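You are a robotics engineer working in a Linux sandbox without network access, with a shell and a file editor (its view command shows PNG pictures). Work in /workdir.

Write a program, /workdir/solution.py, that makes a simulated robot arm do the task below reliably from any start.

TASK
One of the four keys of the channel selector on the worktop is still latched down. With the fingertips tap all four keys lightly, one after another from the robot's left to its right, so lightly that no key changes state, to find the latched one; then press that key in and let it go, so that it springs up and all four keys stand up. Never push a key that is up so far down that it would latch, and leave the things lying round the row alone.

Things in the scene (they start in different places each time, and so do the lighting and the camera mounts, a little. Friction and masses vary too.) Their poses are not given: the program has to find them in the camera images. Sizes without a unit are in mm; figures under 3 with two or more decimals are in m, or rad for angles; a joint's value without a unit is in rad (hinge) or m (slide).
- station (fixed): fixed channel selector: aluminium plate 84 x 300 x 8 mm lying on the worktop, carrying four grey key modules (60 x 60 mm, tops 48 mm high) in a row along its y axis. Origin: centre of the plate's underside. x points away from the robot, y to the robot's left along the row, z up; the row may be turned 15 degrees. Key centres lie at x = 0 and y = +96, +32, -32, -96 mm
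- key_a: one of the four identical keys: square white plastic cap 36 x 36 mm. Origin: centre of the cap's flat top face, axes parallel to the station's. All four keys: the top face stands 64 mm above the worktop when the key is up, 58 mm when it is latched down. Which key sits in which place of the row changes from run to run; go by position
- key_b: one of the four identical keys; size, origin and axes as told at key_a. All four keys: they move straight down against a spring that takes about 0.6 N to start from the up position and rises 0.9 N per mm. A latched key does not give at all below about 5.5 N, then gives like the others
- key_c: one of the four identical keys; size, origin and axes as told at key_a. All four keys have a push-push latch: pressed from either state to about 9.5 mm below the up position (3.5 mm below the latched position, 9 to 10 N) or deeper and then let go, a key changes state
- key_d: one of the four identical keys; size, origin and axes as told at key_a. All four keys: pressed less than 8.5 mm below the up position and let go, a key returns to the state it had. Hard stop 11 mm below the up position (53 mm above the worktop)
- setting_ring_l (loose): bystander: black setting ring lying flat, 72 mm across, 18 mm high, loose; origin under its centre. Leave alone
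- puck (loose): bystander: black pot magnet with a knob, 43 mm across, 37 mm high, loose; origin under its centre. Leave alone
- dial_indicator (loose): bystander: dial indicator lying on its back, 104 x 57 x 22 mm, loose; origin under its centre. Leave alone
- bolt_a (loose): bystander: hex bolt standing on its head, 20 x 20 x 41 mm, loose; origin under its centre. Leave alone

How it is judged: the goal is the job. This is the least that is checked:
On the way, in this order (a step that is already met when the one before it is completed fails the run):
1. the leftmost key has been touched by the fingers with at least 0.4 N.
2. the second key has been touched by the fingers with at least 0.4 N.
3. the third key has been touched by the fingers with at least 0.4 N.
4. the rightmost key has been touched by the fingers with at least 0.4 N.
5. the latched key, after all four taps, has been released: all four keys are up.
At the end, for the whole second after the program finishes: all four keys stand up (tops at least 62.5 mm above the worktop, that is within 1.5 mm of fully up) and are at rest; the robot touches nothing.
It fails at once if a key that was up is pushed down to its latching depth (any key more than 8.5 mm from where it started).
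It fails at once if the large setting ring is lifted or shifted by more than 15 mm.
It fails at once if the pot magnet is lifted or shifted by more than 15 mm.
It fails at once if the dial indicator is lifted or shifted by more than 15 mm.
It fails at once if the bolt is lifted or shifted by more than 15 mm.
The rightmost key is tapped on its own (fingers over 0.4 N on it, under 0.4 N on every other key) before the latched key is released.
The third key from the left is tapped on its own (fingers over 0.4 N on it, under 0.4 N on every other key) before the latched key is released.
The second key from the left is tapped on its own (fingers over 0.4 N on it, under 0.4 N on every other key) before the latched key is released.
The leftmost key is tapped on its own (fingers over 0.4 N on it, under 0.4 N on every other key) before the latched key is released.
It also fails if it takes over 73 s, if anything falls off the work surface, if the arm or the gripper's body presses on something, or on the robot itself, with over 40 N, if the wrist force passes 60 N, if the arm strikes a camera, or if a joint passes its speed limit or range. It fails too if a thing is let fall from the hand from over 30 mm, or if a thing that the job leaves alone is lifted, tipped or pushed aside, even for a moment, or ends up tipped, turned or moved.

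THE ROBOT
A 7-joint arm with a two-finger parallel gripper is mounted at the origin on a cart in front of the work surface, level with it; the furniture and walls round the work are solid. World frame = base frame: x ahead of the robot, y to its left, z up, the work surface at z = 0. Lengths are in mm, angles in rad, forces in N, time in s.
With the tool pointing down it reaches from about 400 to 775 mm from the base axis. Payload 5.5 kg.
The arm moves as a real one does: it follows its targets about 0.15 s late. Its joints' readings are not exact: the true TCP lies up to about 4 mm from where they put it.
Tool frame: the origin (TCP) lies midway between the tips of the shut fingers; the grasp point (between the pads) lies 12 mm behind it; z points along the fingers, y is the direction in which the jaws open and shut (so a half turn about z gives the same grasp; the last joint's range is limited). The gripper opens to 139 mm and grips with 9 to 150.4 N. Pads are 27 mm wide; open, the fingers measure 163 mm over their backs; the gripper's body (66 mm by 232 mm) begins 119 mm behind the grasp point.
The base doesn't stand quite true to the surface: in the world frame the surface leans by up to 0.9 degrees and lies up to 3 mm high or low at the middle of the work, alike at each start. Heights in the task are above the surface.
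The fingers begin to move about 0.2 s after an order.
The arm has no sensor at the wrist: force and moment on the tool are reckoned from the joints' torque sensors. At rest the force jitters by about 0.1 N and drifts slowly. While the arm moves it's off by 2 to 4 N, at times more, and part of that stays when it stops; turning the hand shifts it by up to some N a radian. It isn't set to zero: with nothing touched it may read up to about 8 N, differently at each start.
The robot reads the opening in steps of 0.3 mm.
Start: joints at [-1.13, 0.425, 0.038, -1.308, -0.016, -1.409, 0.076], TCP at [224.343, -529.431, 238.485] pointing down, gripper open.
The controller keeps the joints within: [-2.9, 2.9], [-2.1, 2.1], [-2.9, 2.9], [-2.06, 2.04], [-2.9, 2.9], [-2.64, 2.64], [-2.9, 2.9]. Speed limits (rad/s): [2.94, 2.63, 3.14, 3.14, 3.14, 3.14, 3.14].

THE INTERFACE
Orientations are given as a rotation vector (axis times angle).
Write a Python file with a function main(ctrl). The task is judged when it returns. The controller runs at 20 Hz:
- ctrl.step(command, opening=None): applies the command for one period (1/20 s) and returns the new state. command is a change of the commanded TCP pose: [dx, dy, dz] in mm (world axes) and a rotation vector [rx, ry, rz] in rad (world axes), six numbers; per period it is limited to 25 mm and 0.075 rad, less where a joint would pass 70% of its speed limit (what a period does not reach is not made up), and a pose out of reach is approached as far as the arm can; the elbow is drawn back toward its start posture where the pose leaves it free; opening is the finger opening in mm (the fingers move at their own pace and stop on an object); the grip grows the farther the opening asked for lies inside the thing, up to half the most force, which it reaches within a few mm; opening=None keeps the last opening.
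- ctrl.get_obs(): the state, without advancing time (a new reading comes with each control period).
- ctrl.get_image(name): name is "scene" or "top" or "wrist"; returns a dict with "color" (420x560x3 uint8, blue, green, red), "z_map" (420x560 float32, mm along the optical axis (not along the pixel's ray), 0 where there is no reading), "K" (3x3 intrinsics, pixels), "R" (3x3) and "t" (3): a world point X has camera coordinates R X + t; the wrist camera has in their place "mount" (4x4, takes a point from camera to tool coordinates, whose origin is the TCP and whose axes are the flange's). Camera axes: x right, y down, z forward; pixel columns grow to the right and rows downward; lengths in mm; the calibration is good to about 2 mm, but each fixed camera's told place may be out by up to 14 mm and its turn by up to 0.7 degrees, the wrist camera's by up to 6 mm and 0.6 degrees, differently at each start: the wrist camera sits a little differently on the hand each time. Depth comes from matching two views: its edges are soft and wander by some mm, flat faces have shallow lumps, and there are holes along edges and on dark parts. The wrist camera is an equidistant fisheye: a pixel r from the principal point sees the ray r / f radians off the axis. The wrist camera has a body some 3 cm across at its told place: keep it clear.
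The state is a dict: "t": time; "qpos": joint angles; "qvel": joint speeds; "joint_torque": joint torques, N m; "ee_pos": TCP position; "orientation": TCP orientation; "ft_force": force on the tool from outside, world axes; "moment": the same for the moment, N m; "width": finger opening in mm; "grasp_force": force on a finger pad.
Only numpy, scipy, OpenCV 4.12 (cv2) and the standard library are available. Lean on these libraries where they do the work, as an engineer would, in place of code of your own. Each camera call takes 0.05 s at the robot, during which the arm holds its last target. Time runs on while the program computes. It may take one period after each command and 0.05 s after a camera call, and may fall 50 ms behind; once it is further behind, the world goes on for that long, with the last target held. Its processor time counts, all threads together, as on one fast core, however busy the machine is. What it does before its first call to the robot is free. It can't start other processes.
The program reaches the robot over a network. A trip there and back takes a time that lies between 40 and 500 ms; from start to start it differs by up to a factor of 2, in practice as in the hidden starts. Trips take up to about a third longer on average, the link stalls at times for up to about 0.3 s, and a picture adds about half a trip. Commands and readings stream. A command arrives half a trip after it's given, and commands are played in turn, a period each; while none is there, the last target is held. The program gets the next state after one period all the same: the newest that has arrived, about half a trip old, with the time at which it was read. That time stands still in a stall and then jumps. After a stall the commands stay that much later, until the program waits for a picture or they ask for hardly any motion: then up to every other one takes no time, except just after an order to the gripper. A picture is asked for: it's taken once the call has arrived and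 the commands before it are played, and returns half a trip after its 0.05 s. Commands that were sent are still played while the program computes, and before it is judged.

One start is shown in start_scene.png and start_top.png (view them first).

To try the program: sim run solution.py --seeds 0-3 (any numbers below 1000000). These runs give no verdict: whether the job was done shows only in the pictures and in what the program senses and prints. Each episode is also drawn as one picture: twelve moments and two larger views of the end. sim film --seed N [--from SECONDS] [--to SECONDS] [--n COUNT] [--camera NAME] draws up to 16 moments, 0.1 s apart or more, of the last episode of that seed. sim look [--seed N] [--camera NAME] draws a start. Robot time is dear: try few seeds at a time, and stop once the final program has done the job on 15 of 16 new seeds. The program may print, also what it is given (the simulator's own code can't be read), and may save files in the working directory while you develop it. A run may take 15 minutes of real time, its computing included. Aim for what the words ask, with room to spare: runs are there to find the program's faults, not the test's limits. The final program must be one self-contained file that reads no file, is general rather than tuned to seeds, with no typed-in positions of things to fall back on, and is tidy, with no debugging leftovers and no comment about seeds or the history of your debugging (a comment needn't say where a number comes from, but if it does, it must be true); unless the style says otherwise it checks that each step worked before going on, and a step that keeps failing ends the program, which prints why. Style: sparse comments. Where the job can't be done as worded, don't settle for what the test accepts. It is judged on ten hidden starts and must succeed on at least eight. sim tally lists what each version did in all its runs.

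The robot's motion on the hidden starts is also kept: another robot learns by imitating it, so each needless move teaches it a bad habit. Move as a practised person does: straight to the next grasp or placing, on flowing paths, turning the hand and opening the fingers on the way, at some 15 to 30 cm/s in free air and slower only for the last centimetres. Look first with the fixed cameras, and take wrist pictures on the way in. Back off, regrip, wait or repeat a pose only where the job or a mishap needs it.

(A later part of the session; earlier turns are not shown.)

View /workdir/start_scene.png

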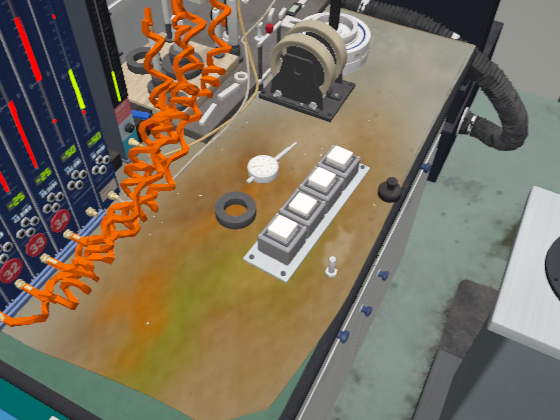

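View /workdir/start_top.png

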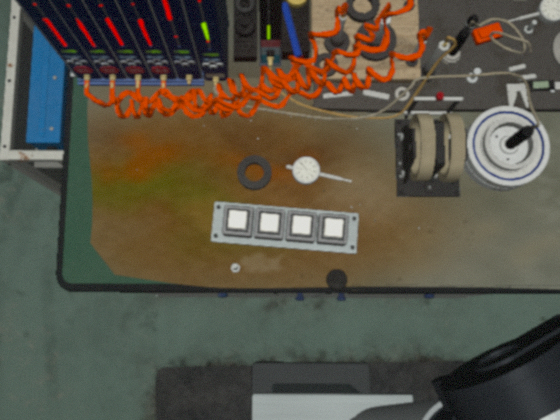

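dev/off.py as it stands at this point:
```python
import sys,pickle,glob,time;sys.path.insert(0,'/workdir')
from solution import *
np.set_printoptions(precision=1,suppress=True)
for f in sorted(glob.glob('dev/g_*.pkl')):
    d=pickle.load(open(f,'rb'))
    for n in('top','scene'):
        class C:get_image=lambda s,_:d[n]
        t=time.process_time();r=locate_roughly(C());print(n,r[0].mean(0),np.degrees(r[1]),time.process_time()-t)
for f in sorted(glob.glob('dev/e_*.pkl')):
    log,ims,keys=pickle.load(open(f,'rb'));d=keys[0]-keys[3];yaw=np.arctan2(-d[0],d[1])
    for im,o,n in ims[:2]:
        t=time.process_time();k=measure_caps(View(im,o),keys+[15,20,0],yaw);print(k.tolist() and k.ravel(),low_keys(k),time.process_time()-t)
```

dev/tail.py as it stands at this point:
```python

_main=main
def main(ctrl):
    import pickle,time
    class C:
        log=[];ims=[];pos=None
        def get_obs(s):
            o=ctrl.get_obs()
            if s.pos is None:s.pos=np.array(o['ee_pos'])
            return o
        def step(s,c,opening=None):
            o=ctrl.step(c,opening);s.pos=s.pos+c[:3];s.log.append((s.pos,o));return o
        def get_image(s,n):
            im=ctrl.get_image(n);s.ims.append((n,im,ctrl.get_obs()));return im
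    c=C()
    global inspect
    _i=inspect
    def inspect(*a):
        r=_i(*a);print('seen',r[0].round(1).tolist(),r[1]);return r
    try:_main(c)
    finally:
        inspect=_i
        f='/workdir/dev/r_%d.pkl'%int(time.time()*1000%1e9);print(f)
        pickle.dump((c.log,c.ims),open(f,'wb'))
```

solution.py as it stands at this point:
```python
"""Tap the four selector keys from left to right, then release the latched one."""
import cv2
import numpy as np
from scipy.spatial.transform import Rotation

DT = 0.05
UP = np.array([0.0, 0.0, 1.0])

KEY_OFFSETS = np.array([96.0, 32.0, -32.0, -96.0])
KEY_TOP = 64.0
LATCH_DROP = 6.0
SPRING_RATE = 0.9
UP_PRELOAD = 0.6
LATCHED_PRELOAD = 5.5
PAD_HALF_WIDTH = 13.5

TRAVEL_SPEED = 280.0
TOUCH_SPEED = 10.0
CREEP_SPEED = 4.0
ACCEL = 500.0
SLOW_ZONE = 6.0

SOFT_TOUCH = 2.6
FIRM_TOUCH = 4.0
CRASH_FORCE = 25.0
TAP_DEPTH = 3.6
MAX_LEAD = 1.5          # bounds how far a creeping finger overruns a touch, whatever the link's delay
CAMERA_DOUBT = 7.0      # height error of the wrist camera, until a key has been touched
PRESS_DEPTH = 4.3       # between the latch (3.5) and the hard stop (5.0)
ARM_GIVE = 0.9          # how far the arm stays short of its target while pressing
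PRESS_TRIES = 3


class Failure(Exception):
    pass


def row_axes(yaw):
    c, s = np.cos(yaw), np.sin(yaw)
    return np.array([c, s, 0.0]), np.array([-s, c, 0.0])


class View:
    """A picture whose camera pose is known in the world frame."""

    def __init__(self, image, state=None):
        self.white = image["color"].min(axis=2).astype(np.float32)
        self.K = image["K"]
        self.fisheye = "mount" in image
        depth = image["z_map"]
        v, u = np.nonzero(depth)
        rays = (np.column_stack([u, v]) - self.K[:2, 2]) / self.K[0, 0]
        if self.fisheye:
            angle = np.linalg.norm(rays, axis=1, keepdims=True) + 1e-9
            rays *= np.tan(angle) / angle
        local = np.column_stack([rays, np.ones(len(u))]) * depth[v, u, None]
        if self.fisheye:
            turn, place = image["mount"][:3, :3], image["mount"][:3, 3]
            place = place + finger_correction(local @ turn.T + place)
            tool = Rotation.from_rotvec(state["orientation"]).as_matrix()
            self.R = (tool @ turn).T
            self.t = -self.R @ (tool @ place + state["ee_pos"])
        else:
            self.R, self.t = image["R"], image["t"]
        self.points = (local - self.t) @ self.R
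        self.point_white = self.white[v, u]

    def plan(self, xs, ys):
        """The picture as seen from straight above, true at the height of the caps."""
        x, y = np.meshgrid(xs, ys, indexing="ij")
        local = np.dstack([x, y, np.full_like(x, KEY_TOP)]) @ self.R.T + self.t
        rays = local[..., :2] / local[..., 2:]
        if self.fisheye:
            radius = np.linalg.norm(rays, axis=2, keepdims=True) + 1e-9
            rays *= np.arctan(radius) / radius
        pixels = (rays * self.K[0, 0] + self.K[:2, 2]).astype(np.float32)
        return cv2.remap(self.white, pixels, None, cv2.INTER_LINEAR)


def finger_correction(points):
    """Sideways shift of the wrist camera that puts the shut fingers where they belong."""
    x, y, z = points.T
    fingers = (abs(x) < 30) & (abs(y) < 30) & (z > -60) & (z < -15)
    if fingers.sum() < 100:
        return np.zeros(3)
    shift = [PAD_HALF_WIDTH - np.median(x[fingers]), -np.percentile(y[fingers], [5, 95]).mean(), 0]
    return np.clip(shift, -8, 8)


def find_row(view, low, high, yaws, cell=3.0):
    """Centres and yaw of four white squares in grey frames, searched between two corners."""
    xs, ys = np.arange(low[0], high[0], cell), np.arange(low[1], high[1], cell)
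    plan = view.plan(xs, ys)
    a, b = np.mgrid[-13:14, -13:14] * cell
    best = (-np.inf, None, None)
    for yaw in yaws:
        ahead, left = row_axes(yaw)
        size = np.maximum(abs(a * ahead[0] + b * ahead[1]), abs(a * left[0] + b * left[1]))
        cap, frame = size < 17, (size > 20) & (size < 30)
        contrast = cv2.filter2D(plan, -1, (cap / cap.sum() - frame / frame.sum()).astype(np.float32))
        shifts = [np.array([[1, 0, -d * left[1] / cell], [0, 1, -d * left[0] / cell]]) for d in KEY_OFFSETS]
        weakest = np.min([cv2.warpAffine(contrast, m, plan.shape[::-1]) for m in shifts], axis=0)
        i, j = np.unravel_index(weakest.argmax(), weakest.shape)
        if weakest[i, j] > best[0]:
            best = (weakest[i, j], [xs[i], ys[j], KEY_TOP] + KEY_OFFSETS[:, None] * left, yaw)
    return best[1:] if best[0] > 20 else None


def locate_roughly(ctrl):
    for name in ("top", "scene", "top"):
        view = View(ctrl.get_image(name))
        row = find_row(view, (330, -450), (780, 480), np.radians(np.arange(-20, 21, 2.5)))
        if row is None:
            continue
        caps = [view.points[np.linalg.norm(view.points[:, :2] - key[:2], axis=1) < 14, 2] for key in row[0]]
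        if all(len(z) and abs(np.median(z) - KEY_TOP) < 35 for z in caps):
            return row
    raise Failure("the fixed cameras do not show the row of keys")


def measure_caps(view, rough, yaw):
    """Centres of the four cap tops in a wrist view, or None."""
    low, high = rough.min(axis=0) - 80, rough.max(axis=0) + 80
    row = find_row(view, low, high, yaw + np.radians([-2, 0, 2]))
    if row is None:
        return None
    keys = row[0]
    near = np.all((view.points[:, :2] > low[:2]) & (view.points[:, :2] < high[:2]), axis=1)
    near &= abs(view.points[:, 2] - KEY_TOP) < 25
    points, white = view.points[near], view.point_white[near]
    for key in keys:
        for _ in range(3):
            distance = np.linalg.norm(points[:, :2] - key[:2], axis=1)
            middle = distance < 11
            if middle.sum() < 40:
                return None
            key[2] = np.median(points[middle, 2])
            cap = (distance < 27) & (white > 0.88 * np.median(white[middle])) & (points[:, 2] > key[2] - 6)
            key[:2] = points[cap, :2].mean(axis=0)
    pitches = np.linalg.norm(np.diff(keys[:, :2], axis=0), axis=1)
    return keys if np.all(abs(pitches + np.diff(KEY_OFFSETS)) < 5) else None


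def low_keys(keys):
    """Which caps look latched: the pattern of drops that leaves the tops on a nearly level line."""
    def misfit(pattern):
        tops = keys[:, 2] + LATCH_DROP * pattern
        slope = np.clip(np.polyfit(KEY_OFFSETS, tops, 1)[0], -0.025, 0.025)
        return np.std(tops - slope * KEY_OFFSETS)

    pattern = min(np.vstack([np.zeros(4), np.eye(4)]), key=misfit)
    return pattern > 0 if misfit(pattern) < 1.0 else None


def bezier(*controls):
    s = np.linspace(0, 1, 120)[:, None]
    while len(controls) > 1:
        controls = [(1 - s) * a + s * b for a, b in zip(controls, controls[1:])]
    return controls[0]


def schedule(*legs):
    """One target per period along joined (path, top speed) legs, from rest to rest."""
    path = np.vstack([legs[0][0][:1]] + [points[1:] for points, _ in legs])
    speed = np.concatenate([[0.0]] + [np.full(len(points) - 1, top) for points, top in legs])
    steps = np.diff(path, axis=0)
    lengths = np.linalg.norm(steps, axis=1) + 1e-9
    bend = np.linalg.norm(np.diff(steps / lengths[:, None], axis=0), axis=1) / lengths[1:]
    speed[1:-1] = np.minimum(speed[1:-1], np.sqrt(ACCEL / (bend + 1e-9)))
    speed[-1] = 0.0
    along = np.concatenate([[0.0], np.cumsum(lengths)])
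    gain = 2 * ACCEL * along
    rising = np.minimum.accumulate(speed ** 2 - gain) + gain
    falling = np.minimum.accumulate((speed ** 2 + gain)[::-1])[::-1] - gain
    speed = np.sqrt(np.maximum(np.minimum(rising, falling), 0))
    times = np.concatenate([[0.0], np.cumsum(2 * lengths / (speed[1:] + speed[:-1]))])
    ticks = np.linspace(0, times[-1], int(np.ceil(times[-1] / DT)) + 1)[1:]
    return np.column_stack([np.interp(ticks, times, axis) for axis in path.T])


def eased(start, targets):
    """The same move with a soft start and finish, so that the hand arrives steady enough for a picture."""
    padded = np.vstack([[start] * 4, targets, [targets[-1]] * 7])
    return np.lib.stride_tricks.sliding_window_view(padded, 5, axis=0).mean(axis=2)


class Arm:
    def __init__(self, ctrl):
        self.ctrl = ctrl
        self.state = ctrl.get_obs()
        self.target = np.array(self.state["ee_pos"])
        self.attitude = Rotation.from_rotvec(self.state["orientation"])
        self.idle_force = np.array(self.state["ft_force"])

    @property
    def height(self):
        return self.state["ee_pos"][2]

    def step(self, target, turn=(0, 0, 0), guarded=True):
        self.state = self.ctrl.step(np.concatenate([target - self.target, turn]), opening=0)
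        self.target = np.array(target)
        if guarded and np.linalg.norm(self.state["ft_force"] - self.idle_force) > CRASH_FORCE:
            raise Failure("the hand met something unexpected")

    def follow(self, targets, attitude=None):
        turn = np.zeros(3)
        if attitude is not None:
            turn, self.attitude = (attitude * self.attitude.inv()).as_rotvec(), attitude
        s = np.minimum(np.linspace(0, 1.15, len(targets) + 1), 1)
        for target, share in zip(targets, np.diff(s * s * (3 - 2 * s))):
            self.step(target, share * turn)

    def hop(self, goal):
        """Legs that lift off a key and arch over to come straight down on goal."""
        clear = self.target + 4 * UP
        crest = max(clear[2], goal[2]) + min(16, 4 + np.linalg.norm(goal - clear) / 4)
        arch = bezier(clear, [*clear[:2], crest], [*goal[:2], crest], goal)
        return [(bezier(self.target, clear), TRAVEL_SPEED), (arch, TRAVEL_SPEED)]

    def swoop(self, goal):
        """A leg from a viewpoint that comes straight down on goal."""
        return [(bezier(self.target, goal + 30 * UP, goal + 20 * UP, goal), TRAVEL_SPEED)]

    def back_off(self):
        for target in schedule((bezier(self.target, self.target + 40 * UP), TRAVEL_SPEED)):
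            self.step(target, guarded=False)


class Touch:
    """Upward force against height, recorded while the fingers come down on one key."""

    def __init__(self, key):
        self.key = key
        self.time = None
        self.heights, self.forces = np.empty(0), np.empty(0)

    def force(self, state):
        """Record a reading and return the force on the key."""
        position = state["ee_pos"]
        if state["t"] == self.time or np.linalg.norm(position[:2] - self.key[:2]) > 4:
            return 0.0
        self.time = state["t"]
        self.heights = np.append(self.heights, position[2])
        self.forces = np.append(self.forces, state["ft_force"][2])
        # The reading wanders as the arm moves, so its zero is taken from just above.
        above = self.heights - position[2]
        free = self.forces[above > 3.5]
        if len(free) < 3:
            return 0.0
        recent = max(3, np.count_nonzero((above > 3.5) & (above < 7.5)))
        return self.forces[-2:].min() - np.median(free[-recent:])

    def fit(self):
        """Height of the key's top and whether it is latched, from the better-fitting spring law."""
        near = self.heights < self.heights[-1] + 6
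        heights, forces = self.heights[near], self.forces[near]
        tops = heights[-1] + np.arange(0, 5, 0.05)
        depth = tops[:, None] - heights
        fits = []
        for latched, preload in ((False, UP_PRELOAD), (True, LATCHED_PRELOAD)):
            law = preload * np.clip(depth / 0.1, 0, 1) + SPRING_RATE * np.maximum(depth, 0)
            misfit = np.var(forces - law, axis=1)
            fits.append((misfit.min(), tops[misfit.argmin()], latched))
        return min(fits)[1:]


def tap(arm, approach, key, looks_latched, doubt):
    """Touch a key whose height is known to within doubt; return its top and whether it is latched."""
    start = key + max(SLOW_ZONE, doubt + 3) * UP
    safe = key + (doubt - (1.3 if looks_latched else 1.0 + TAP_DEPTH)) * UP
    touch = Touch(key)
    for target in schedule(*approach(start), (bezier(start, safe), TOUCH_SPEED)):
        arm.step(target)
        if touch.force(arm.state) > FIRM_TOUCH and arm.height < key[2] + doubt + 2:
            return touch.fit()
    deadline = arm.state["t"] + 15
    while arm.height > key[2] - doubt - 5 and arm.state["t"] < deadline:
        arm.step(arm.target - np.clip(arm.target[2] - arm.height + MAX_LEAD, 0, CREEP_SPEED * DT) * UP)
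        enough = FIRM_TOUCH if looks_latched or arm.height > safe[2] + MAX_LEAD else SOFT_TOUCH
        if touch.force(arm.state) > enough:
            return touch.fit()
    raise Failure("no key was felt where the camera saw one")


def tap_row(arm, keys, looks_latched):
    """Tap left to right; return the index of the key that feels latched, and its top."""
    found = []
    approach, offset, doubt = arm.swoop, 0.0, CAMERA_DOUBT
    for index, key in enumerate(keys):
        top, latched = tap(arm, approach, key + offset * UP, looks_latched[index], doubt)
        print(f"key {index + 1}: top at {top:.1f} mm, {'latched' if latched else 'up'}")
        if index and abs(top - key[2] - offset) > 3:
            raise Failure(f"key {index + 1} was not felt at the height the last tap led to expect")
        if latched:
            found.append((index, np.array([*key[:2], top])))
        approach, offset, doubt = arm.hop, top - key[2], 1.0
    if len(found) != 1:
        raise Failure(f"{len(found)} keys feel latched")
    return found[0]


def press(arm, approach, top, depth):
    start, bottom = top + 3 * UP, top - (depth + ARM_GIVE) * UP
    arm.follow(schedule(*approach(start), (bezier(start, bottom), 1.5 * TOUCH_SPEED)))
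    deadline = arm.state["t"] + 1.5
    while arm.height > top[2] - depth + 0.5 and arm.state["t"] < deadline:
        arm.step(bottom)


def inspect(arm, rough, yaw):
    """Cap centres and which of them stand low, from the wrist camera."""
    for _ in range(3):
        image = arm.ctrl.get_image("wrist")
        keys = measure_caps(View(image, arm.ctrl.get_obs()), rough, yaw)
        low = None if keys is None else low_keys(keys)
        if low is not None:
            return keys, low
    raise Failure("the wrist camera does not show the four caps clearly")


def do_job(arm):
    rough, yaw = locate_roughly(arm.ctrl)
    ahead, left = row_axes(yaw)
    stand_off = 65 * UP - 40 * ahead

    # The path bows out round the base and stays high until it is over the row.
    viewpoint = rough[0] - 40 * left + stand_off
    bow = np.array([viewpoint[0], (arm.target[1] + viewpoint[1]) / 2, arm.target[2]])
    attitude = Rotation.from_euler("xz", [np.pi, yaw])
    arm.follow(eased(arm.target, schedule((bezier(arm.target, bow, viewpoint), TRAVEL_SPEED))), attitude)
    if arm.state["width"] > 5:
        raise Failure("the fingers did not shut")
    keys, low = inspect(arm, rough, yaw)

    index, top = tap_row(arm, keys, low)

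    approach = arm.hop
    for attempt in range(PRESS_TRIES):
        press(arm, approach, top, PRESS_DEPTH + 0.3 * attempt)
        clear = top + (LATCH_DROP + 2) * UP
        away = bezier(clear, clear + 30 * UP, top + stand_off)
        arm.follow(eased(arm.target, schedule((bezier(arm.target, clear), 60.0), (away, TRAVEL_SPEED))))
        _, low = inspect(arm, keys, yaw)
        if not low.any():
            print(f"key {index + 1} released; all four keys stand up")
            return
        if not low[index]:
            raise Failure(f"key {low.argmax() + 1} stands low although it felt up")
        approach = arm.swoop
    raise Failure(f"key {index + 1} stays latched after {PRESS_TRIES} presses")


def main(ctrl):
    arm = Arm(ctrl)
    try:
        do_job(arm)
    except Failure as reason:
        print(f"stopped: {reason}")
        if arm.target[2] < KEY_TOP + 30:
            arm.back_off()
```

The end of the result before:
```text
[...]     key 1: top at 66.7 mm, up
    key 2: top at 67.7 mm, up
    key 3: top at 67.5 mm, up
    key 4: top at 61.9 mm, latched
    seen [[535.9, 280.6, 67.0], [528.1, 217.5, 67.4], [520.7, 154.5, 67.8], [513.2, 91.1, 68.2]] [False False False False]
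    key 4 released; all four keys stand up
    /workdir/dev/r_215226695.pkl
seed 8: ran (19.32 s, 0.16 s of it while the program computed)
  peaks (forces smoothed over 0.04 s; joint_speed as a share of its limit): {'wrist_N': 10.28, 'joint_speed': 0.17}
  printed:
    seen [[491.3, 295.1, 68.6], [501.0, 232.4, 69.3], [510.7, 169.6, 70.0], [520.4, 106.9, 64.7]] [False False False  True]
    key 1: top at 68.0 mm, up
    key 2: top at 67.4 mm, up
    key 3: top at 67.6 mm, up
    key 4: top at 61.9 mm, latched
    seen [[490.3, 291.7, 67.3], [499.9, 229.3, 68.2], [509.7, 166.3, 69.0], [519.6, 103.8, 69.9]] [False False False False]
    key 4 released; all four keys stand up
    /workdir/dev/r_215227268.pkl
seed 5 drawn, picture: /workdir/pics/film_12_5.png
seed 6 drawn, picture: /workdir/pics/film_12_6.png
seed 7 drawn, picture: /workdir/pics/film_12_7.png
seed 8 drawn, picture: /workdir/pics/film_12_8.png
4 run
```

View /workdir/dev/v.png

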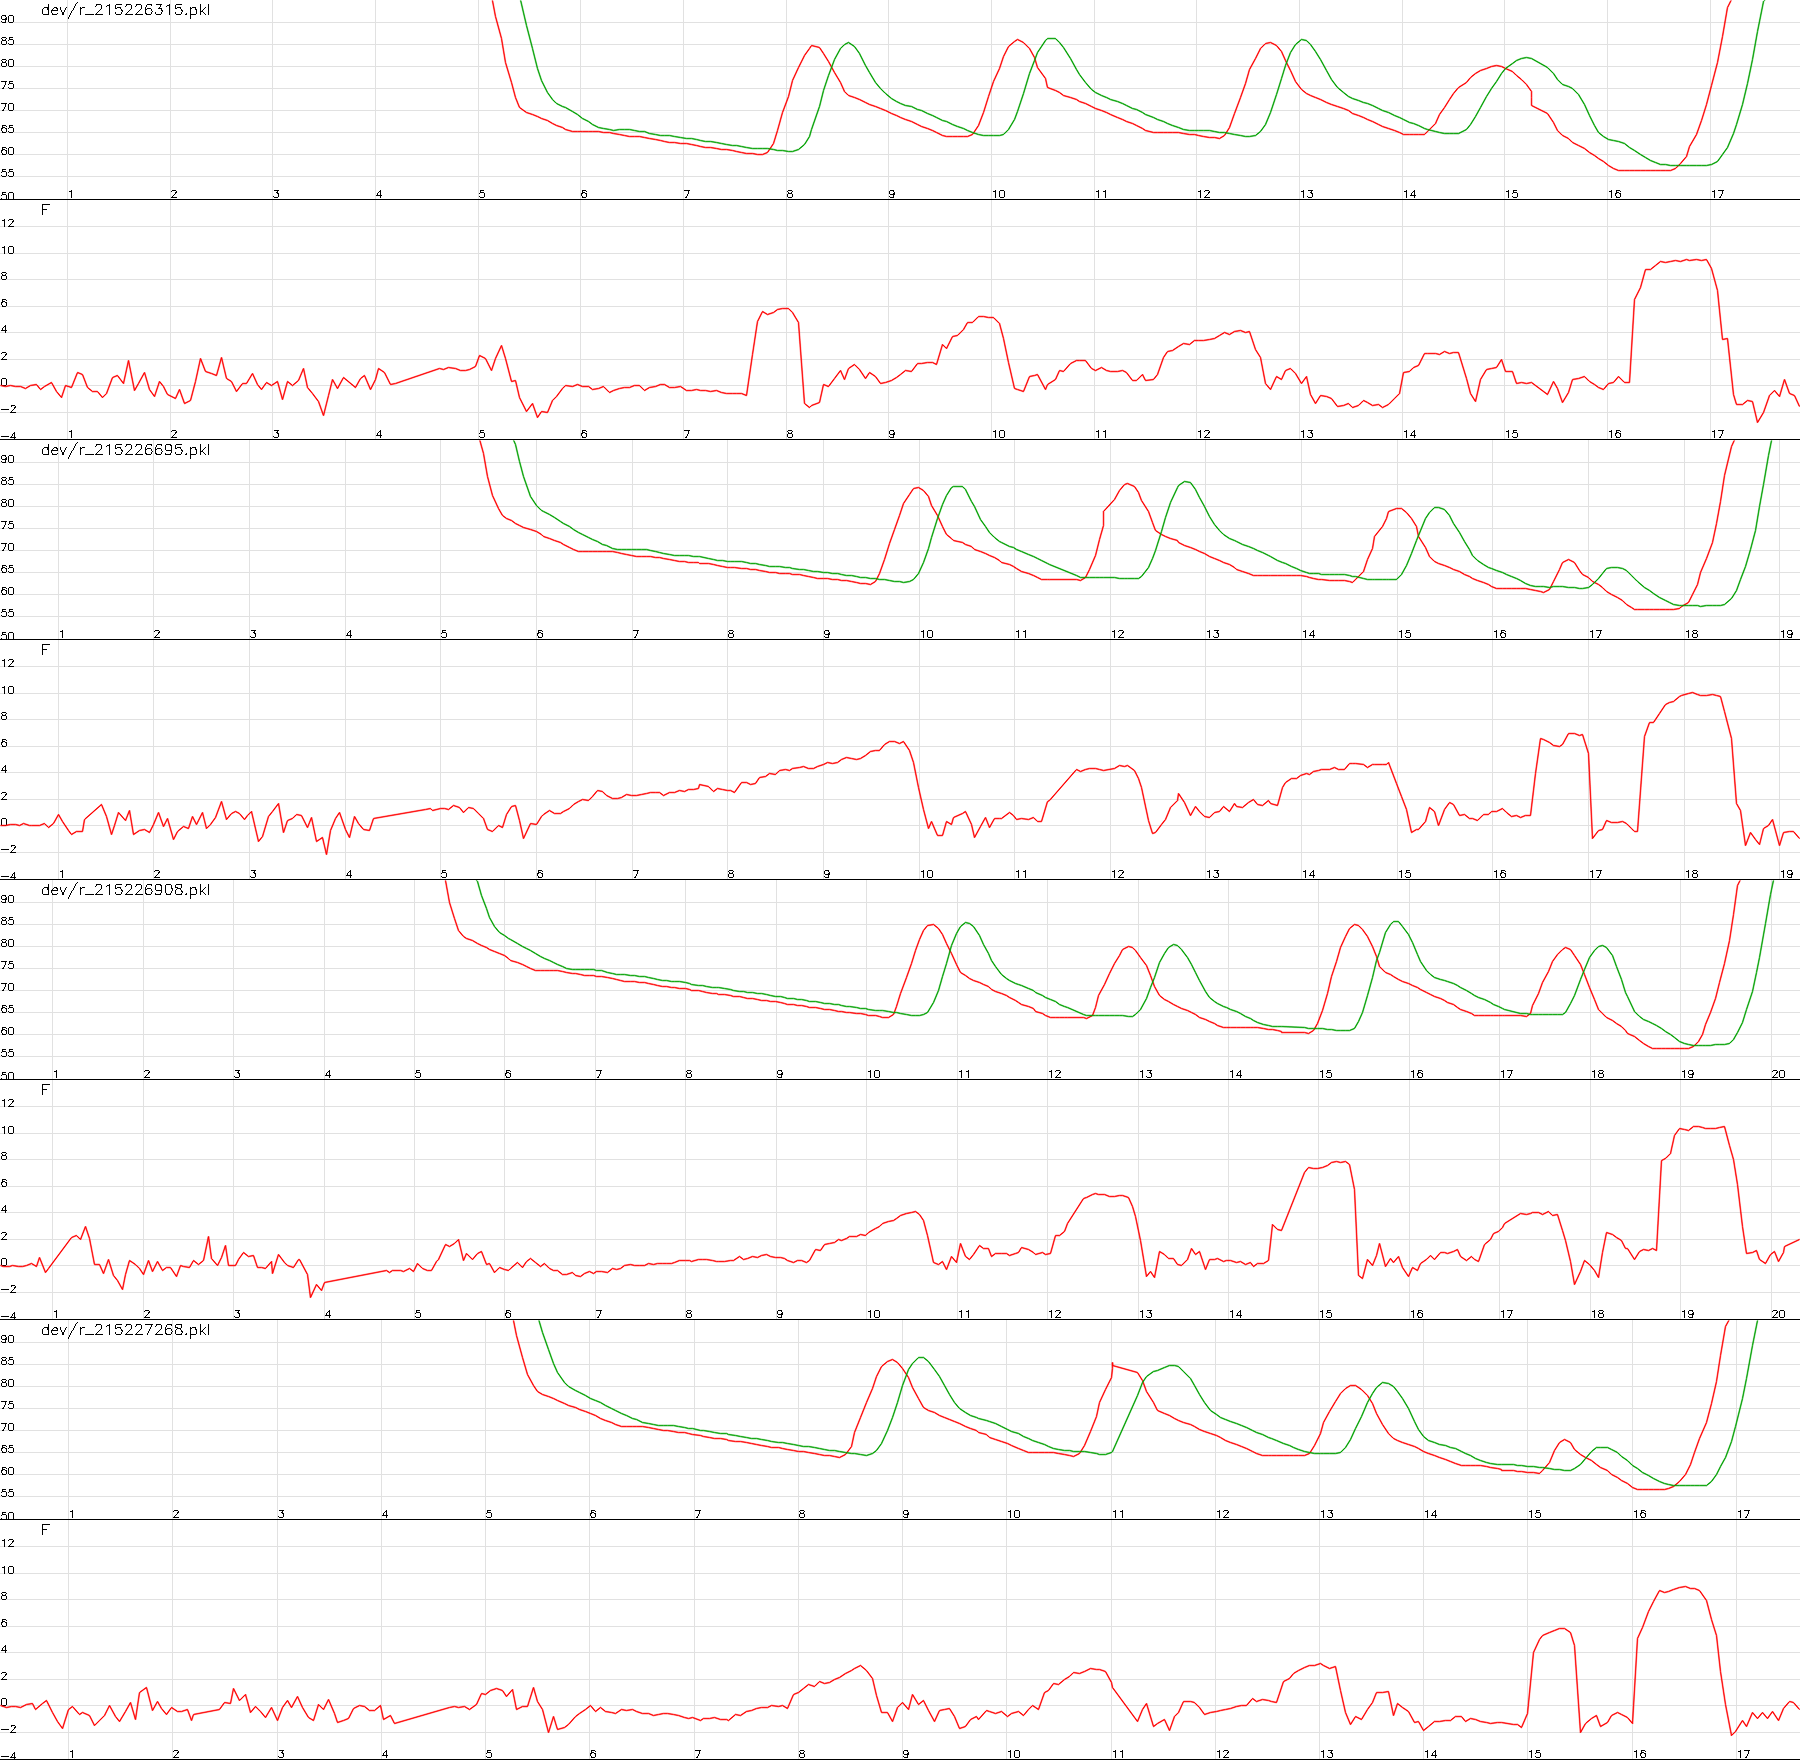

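```bash
cd /workdir; cat > dev/cal.py <<'E'
import sys,pickle,glob;sys.path.insert(0,'/workdir')
from solution import *
np.set_printoptions(precision=2,suppress=True,linewidth=170)
def feats(im):
    M=im['mount'];K=im['K'];z=im['z_map']
    def ray(u,v):
        a=(u-K[0,2])/K[0,0];b=(v-K[1,2])/K[1,1];th=np.hypot(a,b)+1e-9
        return np.stack([a*np.tan(th)/th,b*np.tan(th)/th,np.ones_like(a)],-1)@M[:3,:3].T
    v,u=np.mgrid[:420,:560];P=ray(u,v)*z[...,None]+M[:3,3]
    m=(z>0)&(P[...,2]<-145)&(P[...,2]>-195)&(abs(P[...,1])<70)
    Q=P[m];c=np.linalg.lstsq(np.c_[np.ones(len(Q)),Q[:,1],Q[:,2]+131],Q[:,0],rcond=None)[0]
    g=im['color'].astype(float).sum(2);G=g[236:280]-g[237:281]
    us=np.arange(150,420);vs=[]
    for k in us:
        col=g[236:285,k];base=np.median(col[-8:]);i=np.nonzero(col>base+25)[0]
        vs.append(236+i.max()+.5 if len(i) else 236)
    r=ray(us.astype(float),np.array(vs));o=M[:3,3]
    s=(c[0]+c[1]*o[1]+c[2]*(o[2]+131)-o[0])/(r[:,0]-c[1]*r[:,1]-c[2]*r[:,2]);E=o+r*s[:,None]
    f=(z>0)&(abs(P[...,0])<30)&(abs(P[...,1])<30)&(P[...,2]>-60)&(P[...,2]<-15)
    car=(z>0)&(P[...,2]>-135)&(P[...,2]<-112)&(abs(P[...,1])<35)&(abs(P[...,1])>10)
    return np.r_[c[0],np.degrees(c[1:]),np.median(E[:,2]),np.subtract(*np.percentile(E[:,2],[75,25])),np.median(P[f][:,0]),np.median(P[car][:,2])]
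if __name__=='__main__':
  for f in sorted(glob.glob('dev/e_*.pkl')):
    log,ims,keys=pickle.load(open(f,'rb'))
    for im,o,n in (ims[1],):print(f,feats(im),keys[:,2]+6*low_keys(keys)-68)
  for f in sorted(glob.glob('dev/r_*.pkl')):
    log,ims=pickle.load(open(f,'rb'))
    class C:get_image=lambda s,_:ims[0][1]
    r,yaw=locate_roughly(C())
    for n,im,o in ims[1:]:
        k=measure_caps(View(im,o),r,yaw);print(f,feats(im),k[:,2]+6*low_keys(k)-68)
E
python3 dev/cal.py
```

```text
dev/e_14940519.pkl [  29.14    0.16   -0.1  -142.25    0.46    9.05 -125.25] [2.59 2.07 1.75 1.31]
dev/e_14940741.pkl [  30.07    0.12   -0.19 -141.85    0.43   10.01 -124.55] [0.75 1.2  1.48 1.99]
dev/r_215226315.pkl [  36.57   -0.3     0.05 -139.22    1.76   16.53 -125.45] [-2.36 -2.31 -1.95 -1.83]
dev/r_215226315.pkl [  36.55   -0.31    0.02 -139.16    1.77   16.62 -125.63] [-2.43 -2.2  -2.04 -1.79]
dev/r_215226695.pkl [  32.01    0.3    -0.4  -141.51    0.5    11.41 -124.12] [-0.5  -0.13  0.12  0.34]
dev/r_215226695.pkl [  32.03    0.29   -0.38 -141.56    0.53   11.5  -124.3 ] [-0.96 -0.63 -0.19  0.17]
dev/r_215226908.pkl [  31.83    0.1    -0.2  -144.78    0.44   11.6  -127.19] [4.13 4.15 4.24 4.23]
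dev/r_215226908.pkl [  31.83    0.09   -0.21 -144.77    0.42   11.82 -127.12] [4.02 4.19 4.49 4.72]
dev/r_215227268.pkl [  30.7    -0.35   -0.13 -141.82    0.57   10.88 -124.91] [0.58 1.29 1.99 2.72]
dev/r_215227268.pkl [  30.72   -0.36   -0.1  -141.91    0.43   10.86 -124.74] [-0.67  0.19  1.05  1.88]
```

```bash
cd /workdir; cat > solution.py <<'E'
"""Tap the four selector keys from left to right, then release the latched one."""
import cv2
import numpy as np
from scipy.spatial.transform import Rotation

DT = 0.05
UP = np.array([0.0, 0.0, 1.0])

KEY_OFFSETS = np.array([96.0, 32.0, -32.0, -96.0])
KEY_TOP = 64.0
LATCH_DROP = 6.0
SPRING_RATE = 0.9
UP_PRELOAD = 0.6
LATCHED_PRELOAD = 5.5

PAD_HALF_WIDTH = 13.5
BODY_EDGE = -141.0      # tool z of the gripper body's outline in the wrist picture

TRAVEL_SPEED = 280.0
LIFT_SPEED = 60.0
PRESS_SPEED = 15.0
TOUCH_SPEED = 10.0
CREEP_SPEED = 4.0
ACCEL = 500.0

SOFT_TOUCH = 2.4
FIRM_TOUCH = 4.0
CRASH_FORCE = 25.0
TAP_DEPTH = 3.4
MAX_LEAD = 1.5          # bounds how far a creeping finger overruns a touch, whatever the link's delay
PRESS_DEPTH = 4.3       # between the latch (3.5) and the hard stop (5.0)
ARM_GIVE = 0.9          # how far the arm stays short of its target while pressing
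TAP_ROUNDS = 2
PRESS_TRIES = 3


class Failure(Exception):
    pass


class UnclearTap(Failure):
    pass


def row_axes(yaw):
    c, s = np.cos(yaw), np.sin(yaw)
    return np.array([c, s, 0.0]), np.array([-s, c, 0.0])


class View:
    """A picture whose camera pose is known in the world frame."""

    def __init__(self, image, state=None):
        self.white = image["color"].min(axis=2).astype(np.float32)
        self.K = image["K"]
        self.fisheye = "mount" in image
        v, u = np.nonzero(image["z_map"])
        local = self.rays(u, v) * image["z_map"][v, u, None]
        if self.fisheye:
            turn, place = image["mount"][:3, :3], image["mount"][:3, 3]
            shift, self.height_doubt = self.mount_shift(image["color"], local @ turn.T + place, turn, place)
            tool = Rotation.from_rotvec(state["orientation"]).as_matrix()
            self.R = (tool @ turn).T
            self.t = -self.R @ (tool @ (place + shift) + state["ee_pos"])
        else:
            self.R, self.t = image["R"], image["t"]
        self.points = (local - self.t) @ self.R
        self.point_white = self.white[v, u]

    def rays(self, u, v):
        rays = (np.column_stack([u, v]) - self.K[:2, 2]) / self.K[0, 0]
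        if self.fisheye:
            angle = np.linalg.norm(rays, axis=1, keepdims=True) + 1e-9
            rays *= np.tan(angle) / angle
        return np.column_stack([rays, np.ones(len(rays))])

    def mount_shift(self, color, points, turn, place):
        """Shift of the wrist camera that puts the shut hand where it belongs, and the height error left."""
        x, y, z = points.T
        shift, doubt = np.zeros(3), 7.0
        fingers = (abs(x) < 30) & (abs(y) < 30) & (z > -60) & (z < -15)
        if fingers.sum() > 100:
            shift[:2] = PAD_HALF_WIDTH - np.median(x[fingers]), -np.percentile(y[fingers], [5, 95]).mean()
        flank = (abs(y) < 40) & (z > BODY_EDGE - 35) & (z < BODY_EDGE - 10)
        if flank.sum() > 100:
            # Go up each column from inside the dark body to its outline, and meet those rays with its flank.
            columns, rows = np.arange(150, 420), np.arange(290, 230, -1)
            strip = color[np.ix_(rows, columns)].sum(axis=2, dtype=int)
            outline = rows[np.argmax(strip > np.median(strip[:8], axis=0) + 25, axis=0)] + 0.5
            rays = self.rays(columns, outline) @ turn.T
            edge = place[2] + rays[:, 2] / rays[:, 0] * (np.median(x[flank]) - place[0])
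            low, middle, high = np.percentile(edge, [25, 50, 75])
            if high - low < 3 and abs(middle - BODY_EDGE) < 7:
                shift[2], doubt = BODY_EDGE - middle, 2.0
        return np.clip(shift, -8, 8), doubt

    def plan(self, xs, ys):
        """The picture as seen from straight above, true at the height of the caps."""
        x, y = np.meshgrid(xs, ys, indexing="ij")
        local = np.dstack([x, y, np.full_like(x, KEY_TOP)]) @ self.R.T + self.t
        rays = local[..., :2] / local[..., 2:]
        if self.fisheye:
            radius = np.linalg.norm(rays, axis=2, keepdims=True) + 1e-9
            rays *= np.arctan(radius) / radius
        pixels = (rays * self.K[0, 0] + self.K[:2, 2]).astype(np.float32)
        return cv2.remap(self.white, pixels, None, cv2.INTER_LINEAR)


def find_row(view, low, high, yaws, cell=3.0):
    """Centres and yaw of four white squares in grey frames, searched between two corners, or None."""
    xs, ys = np.arange(low[0], high[0], cell), np.arange(low[1], high[1], cell)
    plan = view.plan(xs, ys)
    a, b = np.mgrid[-13:14, -13:14] * cell
    best_contrast, best = 20.0, None
    for yaw in yaws:
        ahead, left = row_axes(yaw)
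        size = np.maximum(abs(a * ahead[0] + b * ahead[1]), abs(a * left[0] + b * left[1]))
        cap, frame = size < 17, (size > 20) & (size < 30)
        contrast = cv2.filter2D(plan, -1, (cap / cap.sum() - frame / frame.sum()).astype(np.float32))
        shifts = [np.array([[1, 0, -d * left[1] / cell], [0, 1, -d * left[0] / cell]]) for d in KEY_OFFSETS]
        weakest = np.min([cv2.warpAffine(contrast, m, plan.shape[::-1]) for m in shifts], axis=0)
        i, j = np.unravel_index(weakest.argmax(), weakest.shape)
        if weakest[i, j] > best_contrast:
            best_contrast = weakest[i, j]
            best = [xs[i], ys[j], KEY_TOP] + KEY_OFFSETS[:, None] * left, yaw
    return best


def locate_roughly(ctrl):
    for name in ("top", "scene", "top"):
        view = View(ctrl.get_image(name))
        row = find_row(view, (330, -450), (780, 480), np.radians(np.arange(-20, 21, 2.5)))
        if row is None:
            continue
        caps = [view.points[np.linalg.norm(view.points[:, :2] - key[:2], axis=1) < 14, 2] for key in row[0]]
        if all(len(z) and abs(np.median(z) - KEY_TOP) < 35 for z in caps):
            return row
    raise Failure("the fixed cameras do not show the row of keys")


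def measure_caps(view, rough, yaw):
    """Centres of the four cap tops in a wrist view, or None."""
    low, high = rough.min(axis=0) - 80, rough.max(axis=0) + 80
    row = find_row(view, low, high, yaw + np.radians([-2, 0, 2]))
    if row is None:
        return None
    keys = row[0]
    near = np.all((view.points[:, :2] > low[:2]) & (view.points[:, :2] < high[:2]), axis=1)
    near &= abs(view.points[:, 2] - KEY_TOP) < 25
    points, white = view.points[near], view.point_white[near]
    for key in keys:
        for _ in range(3):
            distance = np.linalg.norm(points[:, :2] - key[:2], axis=1)
            middle = distance < 11
            if middle.sum() < 40:
                return None
            key[2] = np.median(points[middle, 2])
            cap = (distance < 27) & (white > 0.88 * np.median(white[middle])) & (points[:, 2] > key[2] - 6)
            key[:2] = points[cap, :2].mean(axis=0)
    pitches = np.linalg.norm(np.diff(keys[:, :2], axis=0), axis=1)
    return keys if np.all(abs(pitches + np.diff(KEY_OFFSETS)) < 5) else None


def low_keys(keys):
    """Which caps look latched: the pattern of drops that leaves the tops on a nearly level line, or None."""
    def misfit(pattern):
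        tops = keys[:, 2] + LATCH_DROP * pattern
        slope = np.clip(np.polyfit(KEY_OFFSETS, tops, 1)[0], -0.025, 0.025)
        return np.std(tops - slope * KEY_OFFSETS)

    pattern = min(np.vstack([np.zeros(4), np.eye(4)]), key=misfit)
    return pattern > 0 if misfit(pattern) < 1.0 else None


def inspect(ctrl, rough, yaw):
    """Cap centres, which of them stand low, and the height error to allow for, from the wrist camera."""
    for _ in range(3):
        image = ctrl.get_image("wrist")
        view = View(image, ctrl.get_obs())
        keys = measure_caps(view, rough, yaw)
        low = None if keys is None else low_keys(keys)
        if low is not None:
            return keys, low, view.height_doubt
    raise Failure("the wrist camera does not show the four caps clearly")


def bezier(*controls):
    s = np.linspace(0, 1, 120)[:, None]
    while len(controls) > 1:
        controls = [(1 - s) * a + s * b for a, b in zip(controls, controls[1:])]
    return controls[0]


def schedule(*legs):
    """One target per period along joined (path, top speed) legs, from rest to rest."""
    path = np.vstack([legs[0][0][:1]] + [points[1:] for points, _ in legs])
    speed = np.concatenate([[0.0]] + [np.full(len(points) - 1, top) for points, top in legs])
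    steps = np.diff(path, axis=0)
    lengths = np.linalg.norm(steps, axis=1) + 1e-9
    bend = np.linalg.norm(np.diff(steps / lengths[:, None], axis=0), axis=1) / lengths[1:]
    speed[1:-1] = np.minimum(speed[1:-1], np.sqrt(ACCEL / (bend + 1e-9)))
    speed[-1] = 0.0
    gain = 2 * ACCEL * np.concatenate([[0.0], np.cumsum(lengths)])
    rising = np.minimum.accumulate(speed ** 2 - gain) + gain
    falling = np.minimum.accumulate((speed ** 2 + gain)[::-1])[::-1] - gain
    speed = np.sqrt(np.maximum(np.minimum(rising, falling), 0))
    times = np.concatenate([[0.0], np.cumsum(2 * lengths / (speed[1:] + speed[:-1]))])
    ticks = np.linspace(0, times[-1], int(np.ceil(times[-1] / DT)) + 1)[1:]
    return np.column_stack([np.interp(ticks, times, axis) for axis in path.T])


class Arm:
    def __init__(self, ctrl):
        self.ctrl = ctrl
        self.state = ctrl.get_obs()
        self.target = np.array(self.state["ee_pos"])
        self.idle_force = np.array(self.state["ft_force"])

    @property
    def height(self):
        return self.state["ee_pos"][2]

    def step(self, target, turn=(0, 0, 0), guarded=True):
        self.state = self.ctrl.step(np.concatenate([target - self.target, turn]), opening=0)
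        self.target = np.array(target)
        if guarded and np.linalg.norm(self.state["ft_force"] - self.idle_force) > CRASH_FORCE:
            raise Failure("the hand met something unexpected")

    def glide(self, legs, turn=(0, 0, 0)):
        """Move with a soft start and finish, so that the hand arrives steady enough for a picture."""
        targets = schedule(*legs)
        padded = np.vstack([[self.target] * 4, targets, [targets[-1]] * 7])
        targets = np.lib.stride_tricks.sliding_window_view(padded, 5, axis=0).mean(axis=2)
        s = np.minimum(np.linspace(0, 1.15, len(targets) + 1), 1)
        for target, share in zip(targets, np.diff(s * s * (3 - 2 * s))):
            self.step(target, share * np.asarray(turn))

    def hop(self, goal):
        """Legs that lift off a key and arch over to come straight down on goal."""
        clear = self.target + 5 * UP
        crest = max(clear[2], goal[2]) + min(16, 3 + np.linalg.norm(goal - clear) / 4)
        arch = bezier(clear, [*clear[:2], crest], [*goal[:2], crest], goal)
        return [(bezier(self.target, clear), LIFT_SPEED), (arch, TRAVEL_SPEED)]

    def swoop(self, goal):
        """A leg from a viewpoint that comes straight down on goal."""
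        return [(bezier(self.target, goal + 30 * UP, goal + 20 * UP, goal), TRAVEL_SPEED)]

    def withdraw(self, viewpoint):
        clear = self.target + 13 * UP
        self.glide([(bezier(self.target, clear), LIFT_SPEED),
                    (bezier(clear, clear + 30 * UP, viewpoint), TRAVEL_SPEED)])

    def back_off(self):
        for target in schedule((bezier(self.target, self.target + 40 * UP), LIFT_SPEED)):
            self.step(target, guarded=False)


class Touch:
    """Upward force against height, recorded while the fingers come down on one key."""

    def __init__(self, key, doubt):
        self.key, self.doubt = key, doubt
        self.time = None
        self.heights, self.forces = np.empty(0), np.empty(0)

    def force(self, state):
        """Record a reading and return the force on the key."""
        position = state["ee_pos"]
        if state["t"] == self.time or np.linalg.norm(position[:2] - self.key[:2]) > 4:
            return 0.0
        self.time = state["t"]
        self.heights = np.append(self.heights, position[2])
        self.forces = np.append(self.forces, state["ft_force"][2])
        # The reading wanders as the arm moves, so its zero is taken from just above.
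        above = self.heights - position[2]
        free = self.forces[above > 3.5]
        if len(free) < 3 or position[2] > self.key[2] + self.doubt + 2:
            return 0.0
        recent = max(3, np.count_nonzero((above > 3.5) & (above < 7.5)))
        return self.forces[-2:].min() - np.median(free[-recent:])

    def fit(self):
        """Height of the key's top and whether it is latched, from the better-fitting spring law."""
        near = self.heights < self.heights[-1] + 7
        heights, forces = self.heights[near], self.forces[near]
        tops = heights[-1] + np.arange(0, 6, 0.05)
        depth = tops[:, None] - heights
        surprise = (0.3 * (tops - self.key[2]) / self.doubt) ** 2
        fits = []
        for latched, preload in ((False, UP_PRELOAD), (True, LATCHED_PRELOAD)):
            law = preload * np.clip(depth / 0.1, 0, 1) + SPRING_RATE * np.maximum(depth, 0)
            misfit = np.var(forces - law, axis=1) + surprise
            fits.append((misfit.min(), tops[misfit.argmin()], latched))
        return min(fits)[1:]


def tap(arm, approach, key, looks_latched, doubt):
    """Touch a key whose height is known to within doubt; return its top and whether it is latched."""
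    start = key + max(6.0, doubt + 4) * UP
    safe = key + (doubt - 1 - (0.0 if looks_latched else TAP_DEPTH)) * UP
    touch = Touch(key, doubt)
    for target in schedule(*approach(start), (bezier(start, safe), TOUCH_SPEED)):
        arm.step(target)
        if touch.force(arm.state) > FIRM_TOUCH:
            return touch.fit()
    deadline = arm.state["t"] + 12
    while arm.height > key[2] - doubt - 4 and arm.state["t"] < deadline:
        arm.step(arm.target - np.clip(arm.target[2] - arm.height + MAX_LEAD, 0, CREEP_SPEED * DT) * UP)
        enough = FIRM_TOUCH if looks_latched or arm.height > safe[2] + MAX_LEAD else SOFT_TOUCH
        if touch.force(arm.state) > enough:
            return touch.fit()
    raise UnclearTap("no key was felt where the camera saw one")


def tap_row(arm, keys, looks_latched, doubt):
    """Tap left to right; return the index of the key that feels latched, and its top."""
    found = []
    approach, offset = arm.swoop, 0.0
    for index, key in enumerate(keys):
        top, latched = tap(arm, approach, key + offset * UP, looks_latched[index], doubt)
        print(f"key {index + 1}: top at {top:.1f} mm, {'latched' if latched else 'up'}")
        if abs(top - key[2] - offset) > doubt + 2:
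            raise UnclearTap(f"key {index + 1} was not felt at the expected height")
        if latched:
            found.append((index, np.array([*key[:2], top])))
        approach, offset, doubt = arm.hop, top - key[2], 1.0
    if len(found) != 1:
        raise UnclearTap(f"{len(found)} keys feel latched")
    return found[0]


def press(arm, approach, top, depth):
    start, bottom = top + 3 * UP, top - (depth + ARM_GIVE) * UP
    for target in schedule(*approach(start), (bezier(start, bottom), PRESS_SPEED)):
        arm.step(target)
    deadline = arm.state["t"] + 1.5
    while arm.height > top[2] - depth + 0.5 and arm.state["t"] < deadline:
        arm.step(bottom)


def do_job(arm):
    keys, yaw = locate_roughly(arm.ctrl)
    ahead, left = row_axes(yaw)
    stand_off = 65 * UP - 40 * ahead

    # The path bows out round the base and stays high until it is over the row.
    viewpoint = keys[0] - 40 * left + stand_off
    bow = np.array([viewpoint[0], (arm.target[1] + viewpoint[1]) / 2, arm.target[2]])
    turn = Rotation.from_euler("xz", [np.pi, yaw]) * Rotation.from_rotvec(arm.state["orientation"]).inv()
    arm.glide([(bezier(arm.target, bow, viewpoint), TRAVEL_SPEED)], turn.as_rotvec())
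    if arm.state["width"] > 5:
        raise Failure("the fingers did not shut")

    for round_number in range(1, TAP_ROUNDS + 1):
        keys, low, doubt = inspect(arm.ctrl, keys, yaw)
        try:
            index, top = tap_row(arm, keys, low, doubt)
            break
        except UnclearTap as reason:
            if round_number == TAP_ROUNDS:
                raise
            print(f"tapping again: {reason}")
            arm.withdraw(viewpoint)

    for attempt in range(PRESS_TRIES):
        press(arm, arm.swoop if attempt else arm.hop, top, PRESS_DEPTH + 0.5 * attempt)
        arm.withdraw(top + stand_off)
        _, low, _ = inspect(arm.ctrl, keys, yaw)
        if not low.any():
            print(f"key {index + 1} released; all four keys stand up")
            return
        if not low[index]:
            raise Failure(f"key {low.argmax() + 1} stands low although it felt up")
    raise Failure(f"key {index + 1} stays latched after {PRESS_TRIES} presses")


def main(ctrl):
    arm = Arm(ctrl)
    try:
        do_job(arm)
    except Failure as reason:
        print(f"stopped: {reason}")
        if arm.target[2] < KEY_TOP + 30:
            arm.back_off()
E
sed -i "s/r\[1\]);return r/r[1],r[2]);return r/" dev/tail.py
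cat > dev/off.py <<'E'
import sys,pickle,glob;sys.path.insert(0,'/workdir')
from solution import *
np.set_printoptions(precision=1,suppress=True)
for f in sorted(glob.glob('dev/e_*.pkl')):
    log,ims,keys=pickle.load(open(f,'rb'));d=keys[0]-keys[3];yaw=np.arctan2(-d[0],d[1])
    im,o,n=ims[1];v=View(im,o);k=measure_caps(v,keys,yaw);print(k[:,2]+6*low_keys(k)-68,v.height_doubt)
for f in sorted(glob.glob('dev/r_*.pkl')):
    log,ims=pickle.load(open(f,'rb'))
    class C:get_image=lambda s,_:ims[0][1]
    r,yaw=locate_roughly(C())
    for n,im,o in ims[1:]:
        v=View(im,o);k=measure_caps(v,r,yaw);print(f,k[:,2]+6*low_keys(k)-68,v.height_doubt)
E
python3 dev/off.py
```

```text
[1.4 0.9 0.6 0.2] 2.0
[-0.1  0.2  0.5  1. ] 2.0
dev/r_215226315.pkl [-0.1 -0.   0.3  0.5] 2.0
dev/r_215226315.pkl [-0.2  0.   0.2  0.4] 2.0
dev/r_215226695.pkl [-1.6 -1.2 -0.9 -0.7] 2.0
dev/r_215226695.pkl [-2.  -1.7 -1.3 -0.9] 2.0
dev/r_215226908.pkl [0.1 0.2 0.2 0.2] 2.0
dev/r_215226908.pkl [0.  0.2 0.5 0.7] 2.0
dev/r_215227268.pkl [-0.2  0.5  1.2  1.9] 2.0
dev/r_215227268.pkl [-1.5 -0.7  0.2  1. ] 2.0
```

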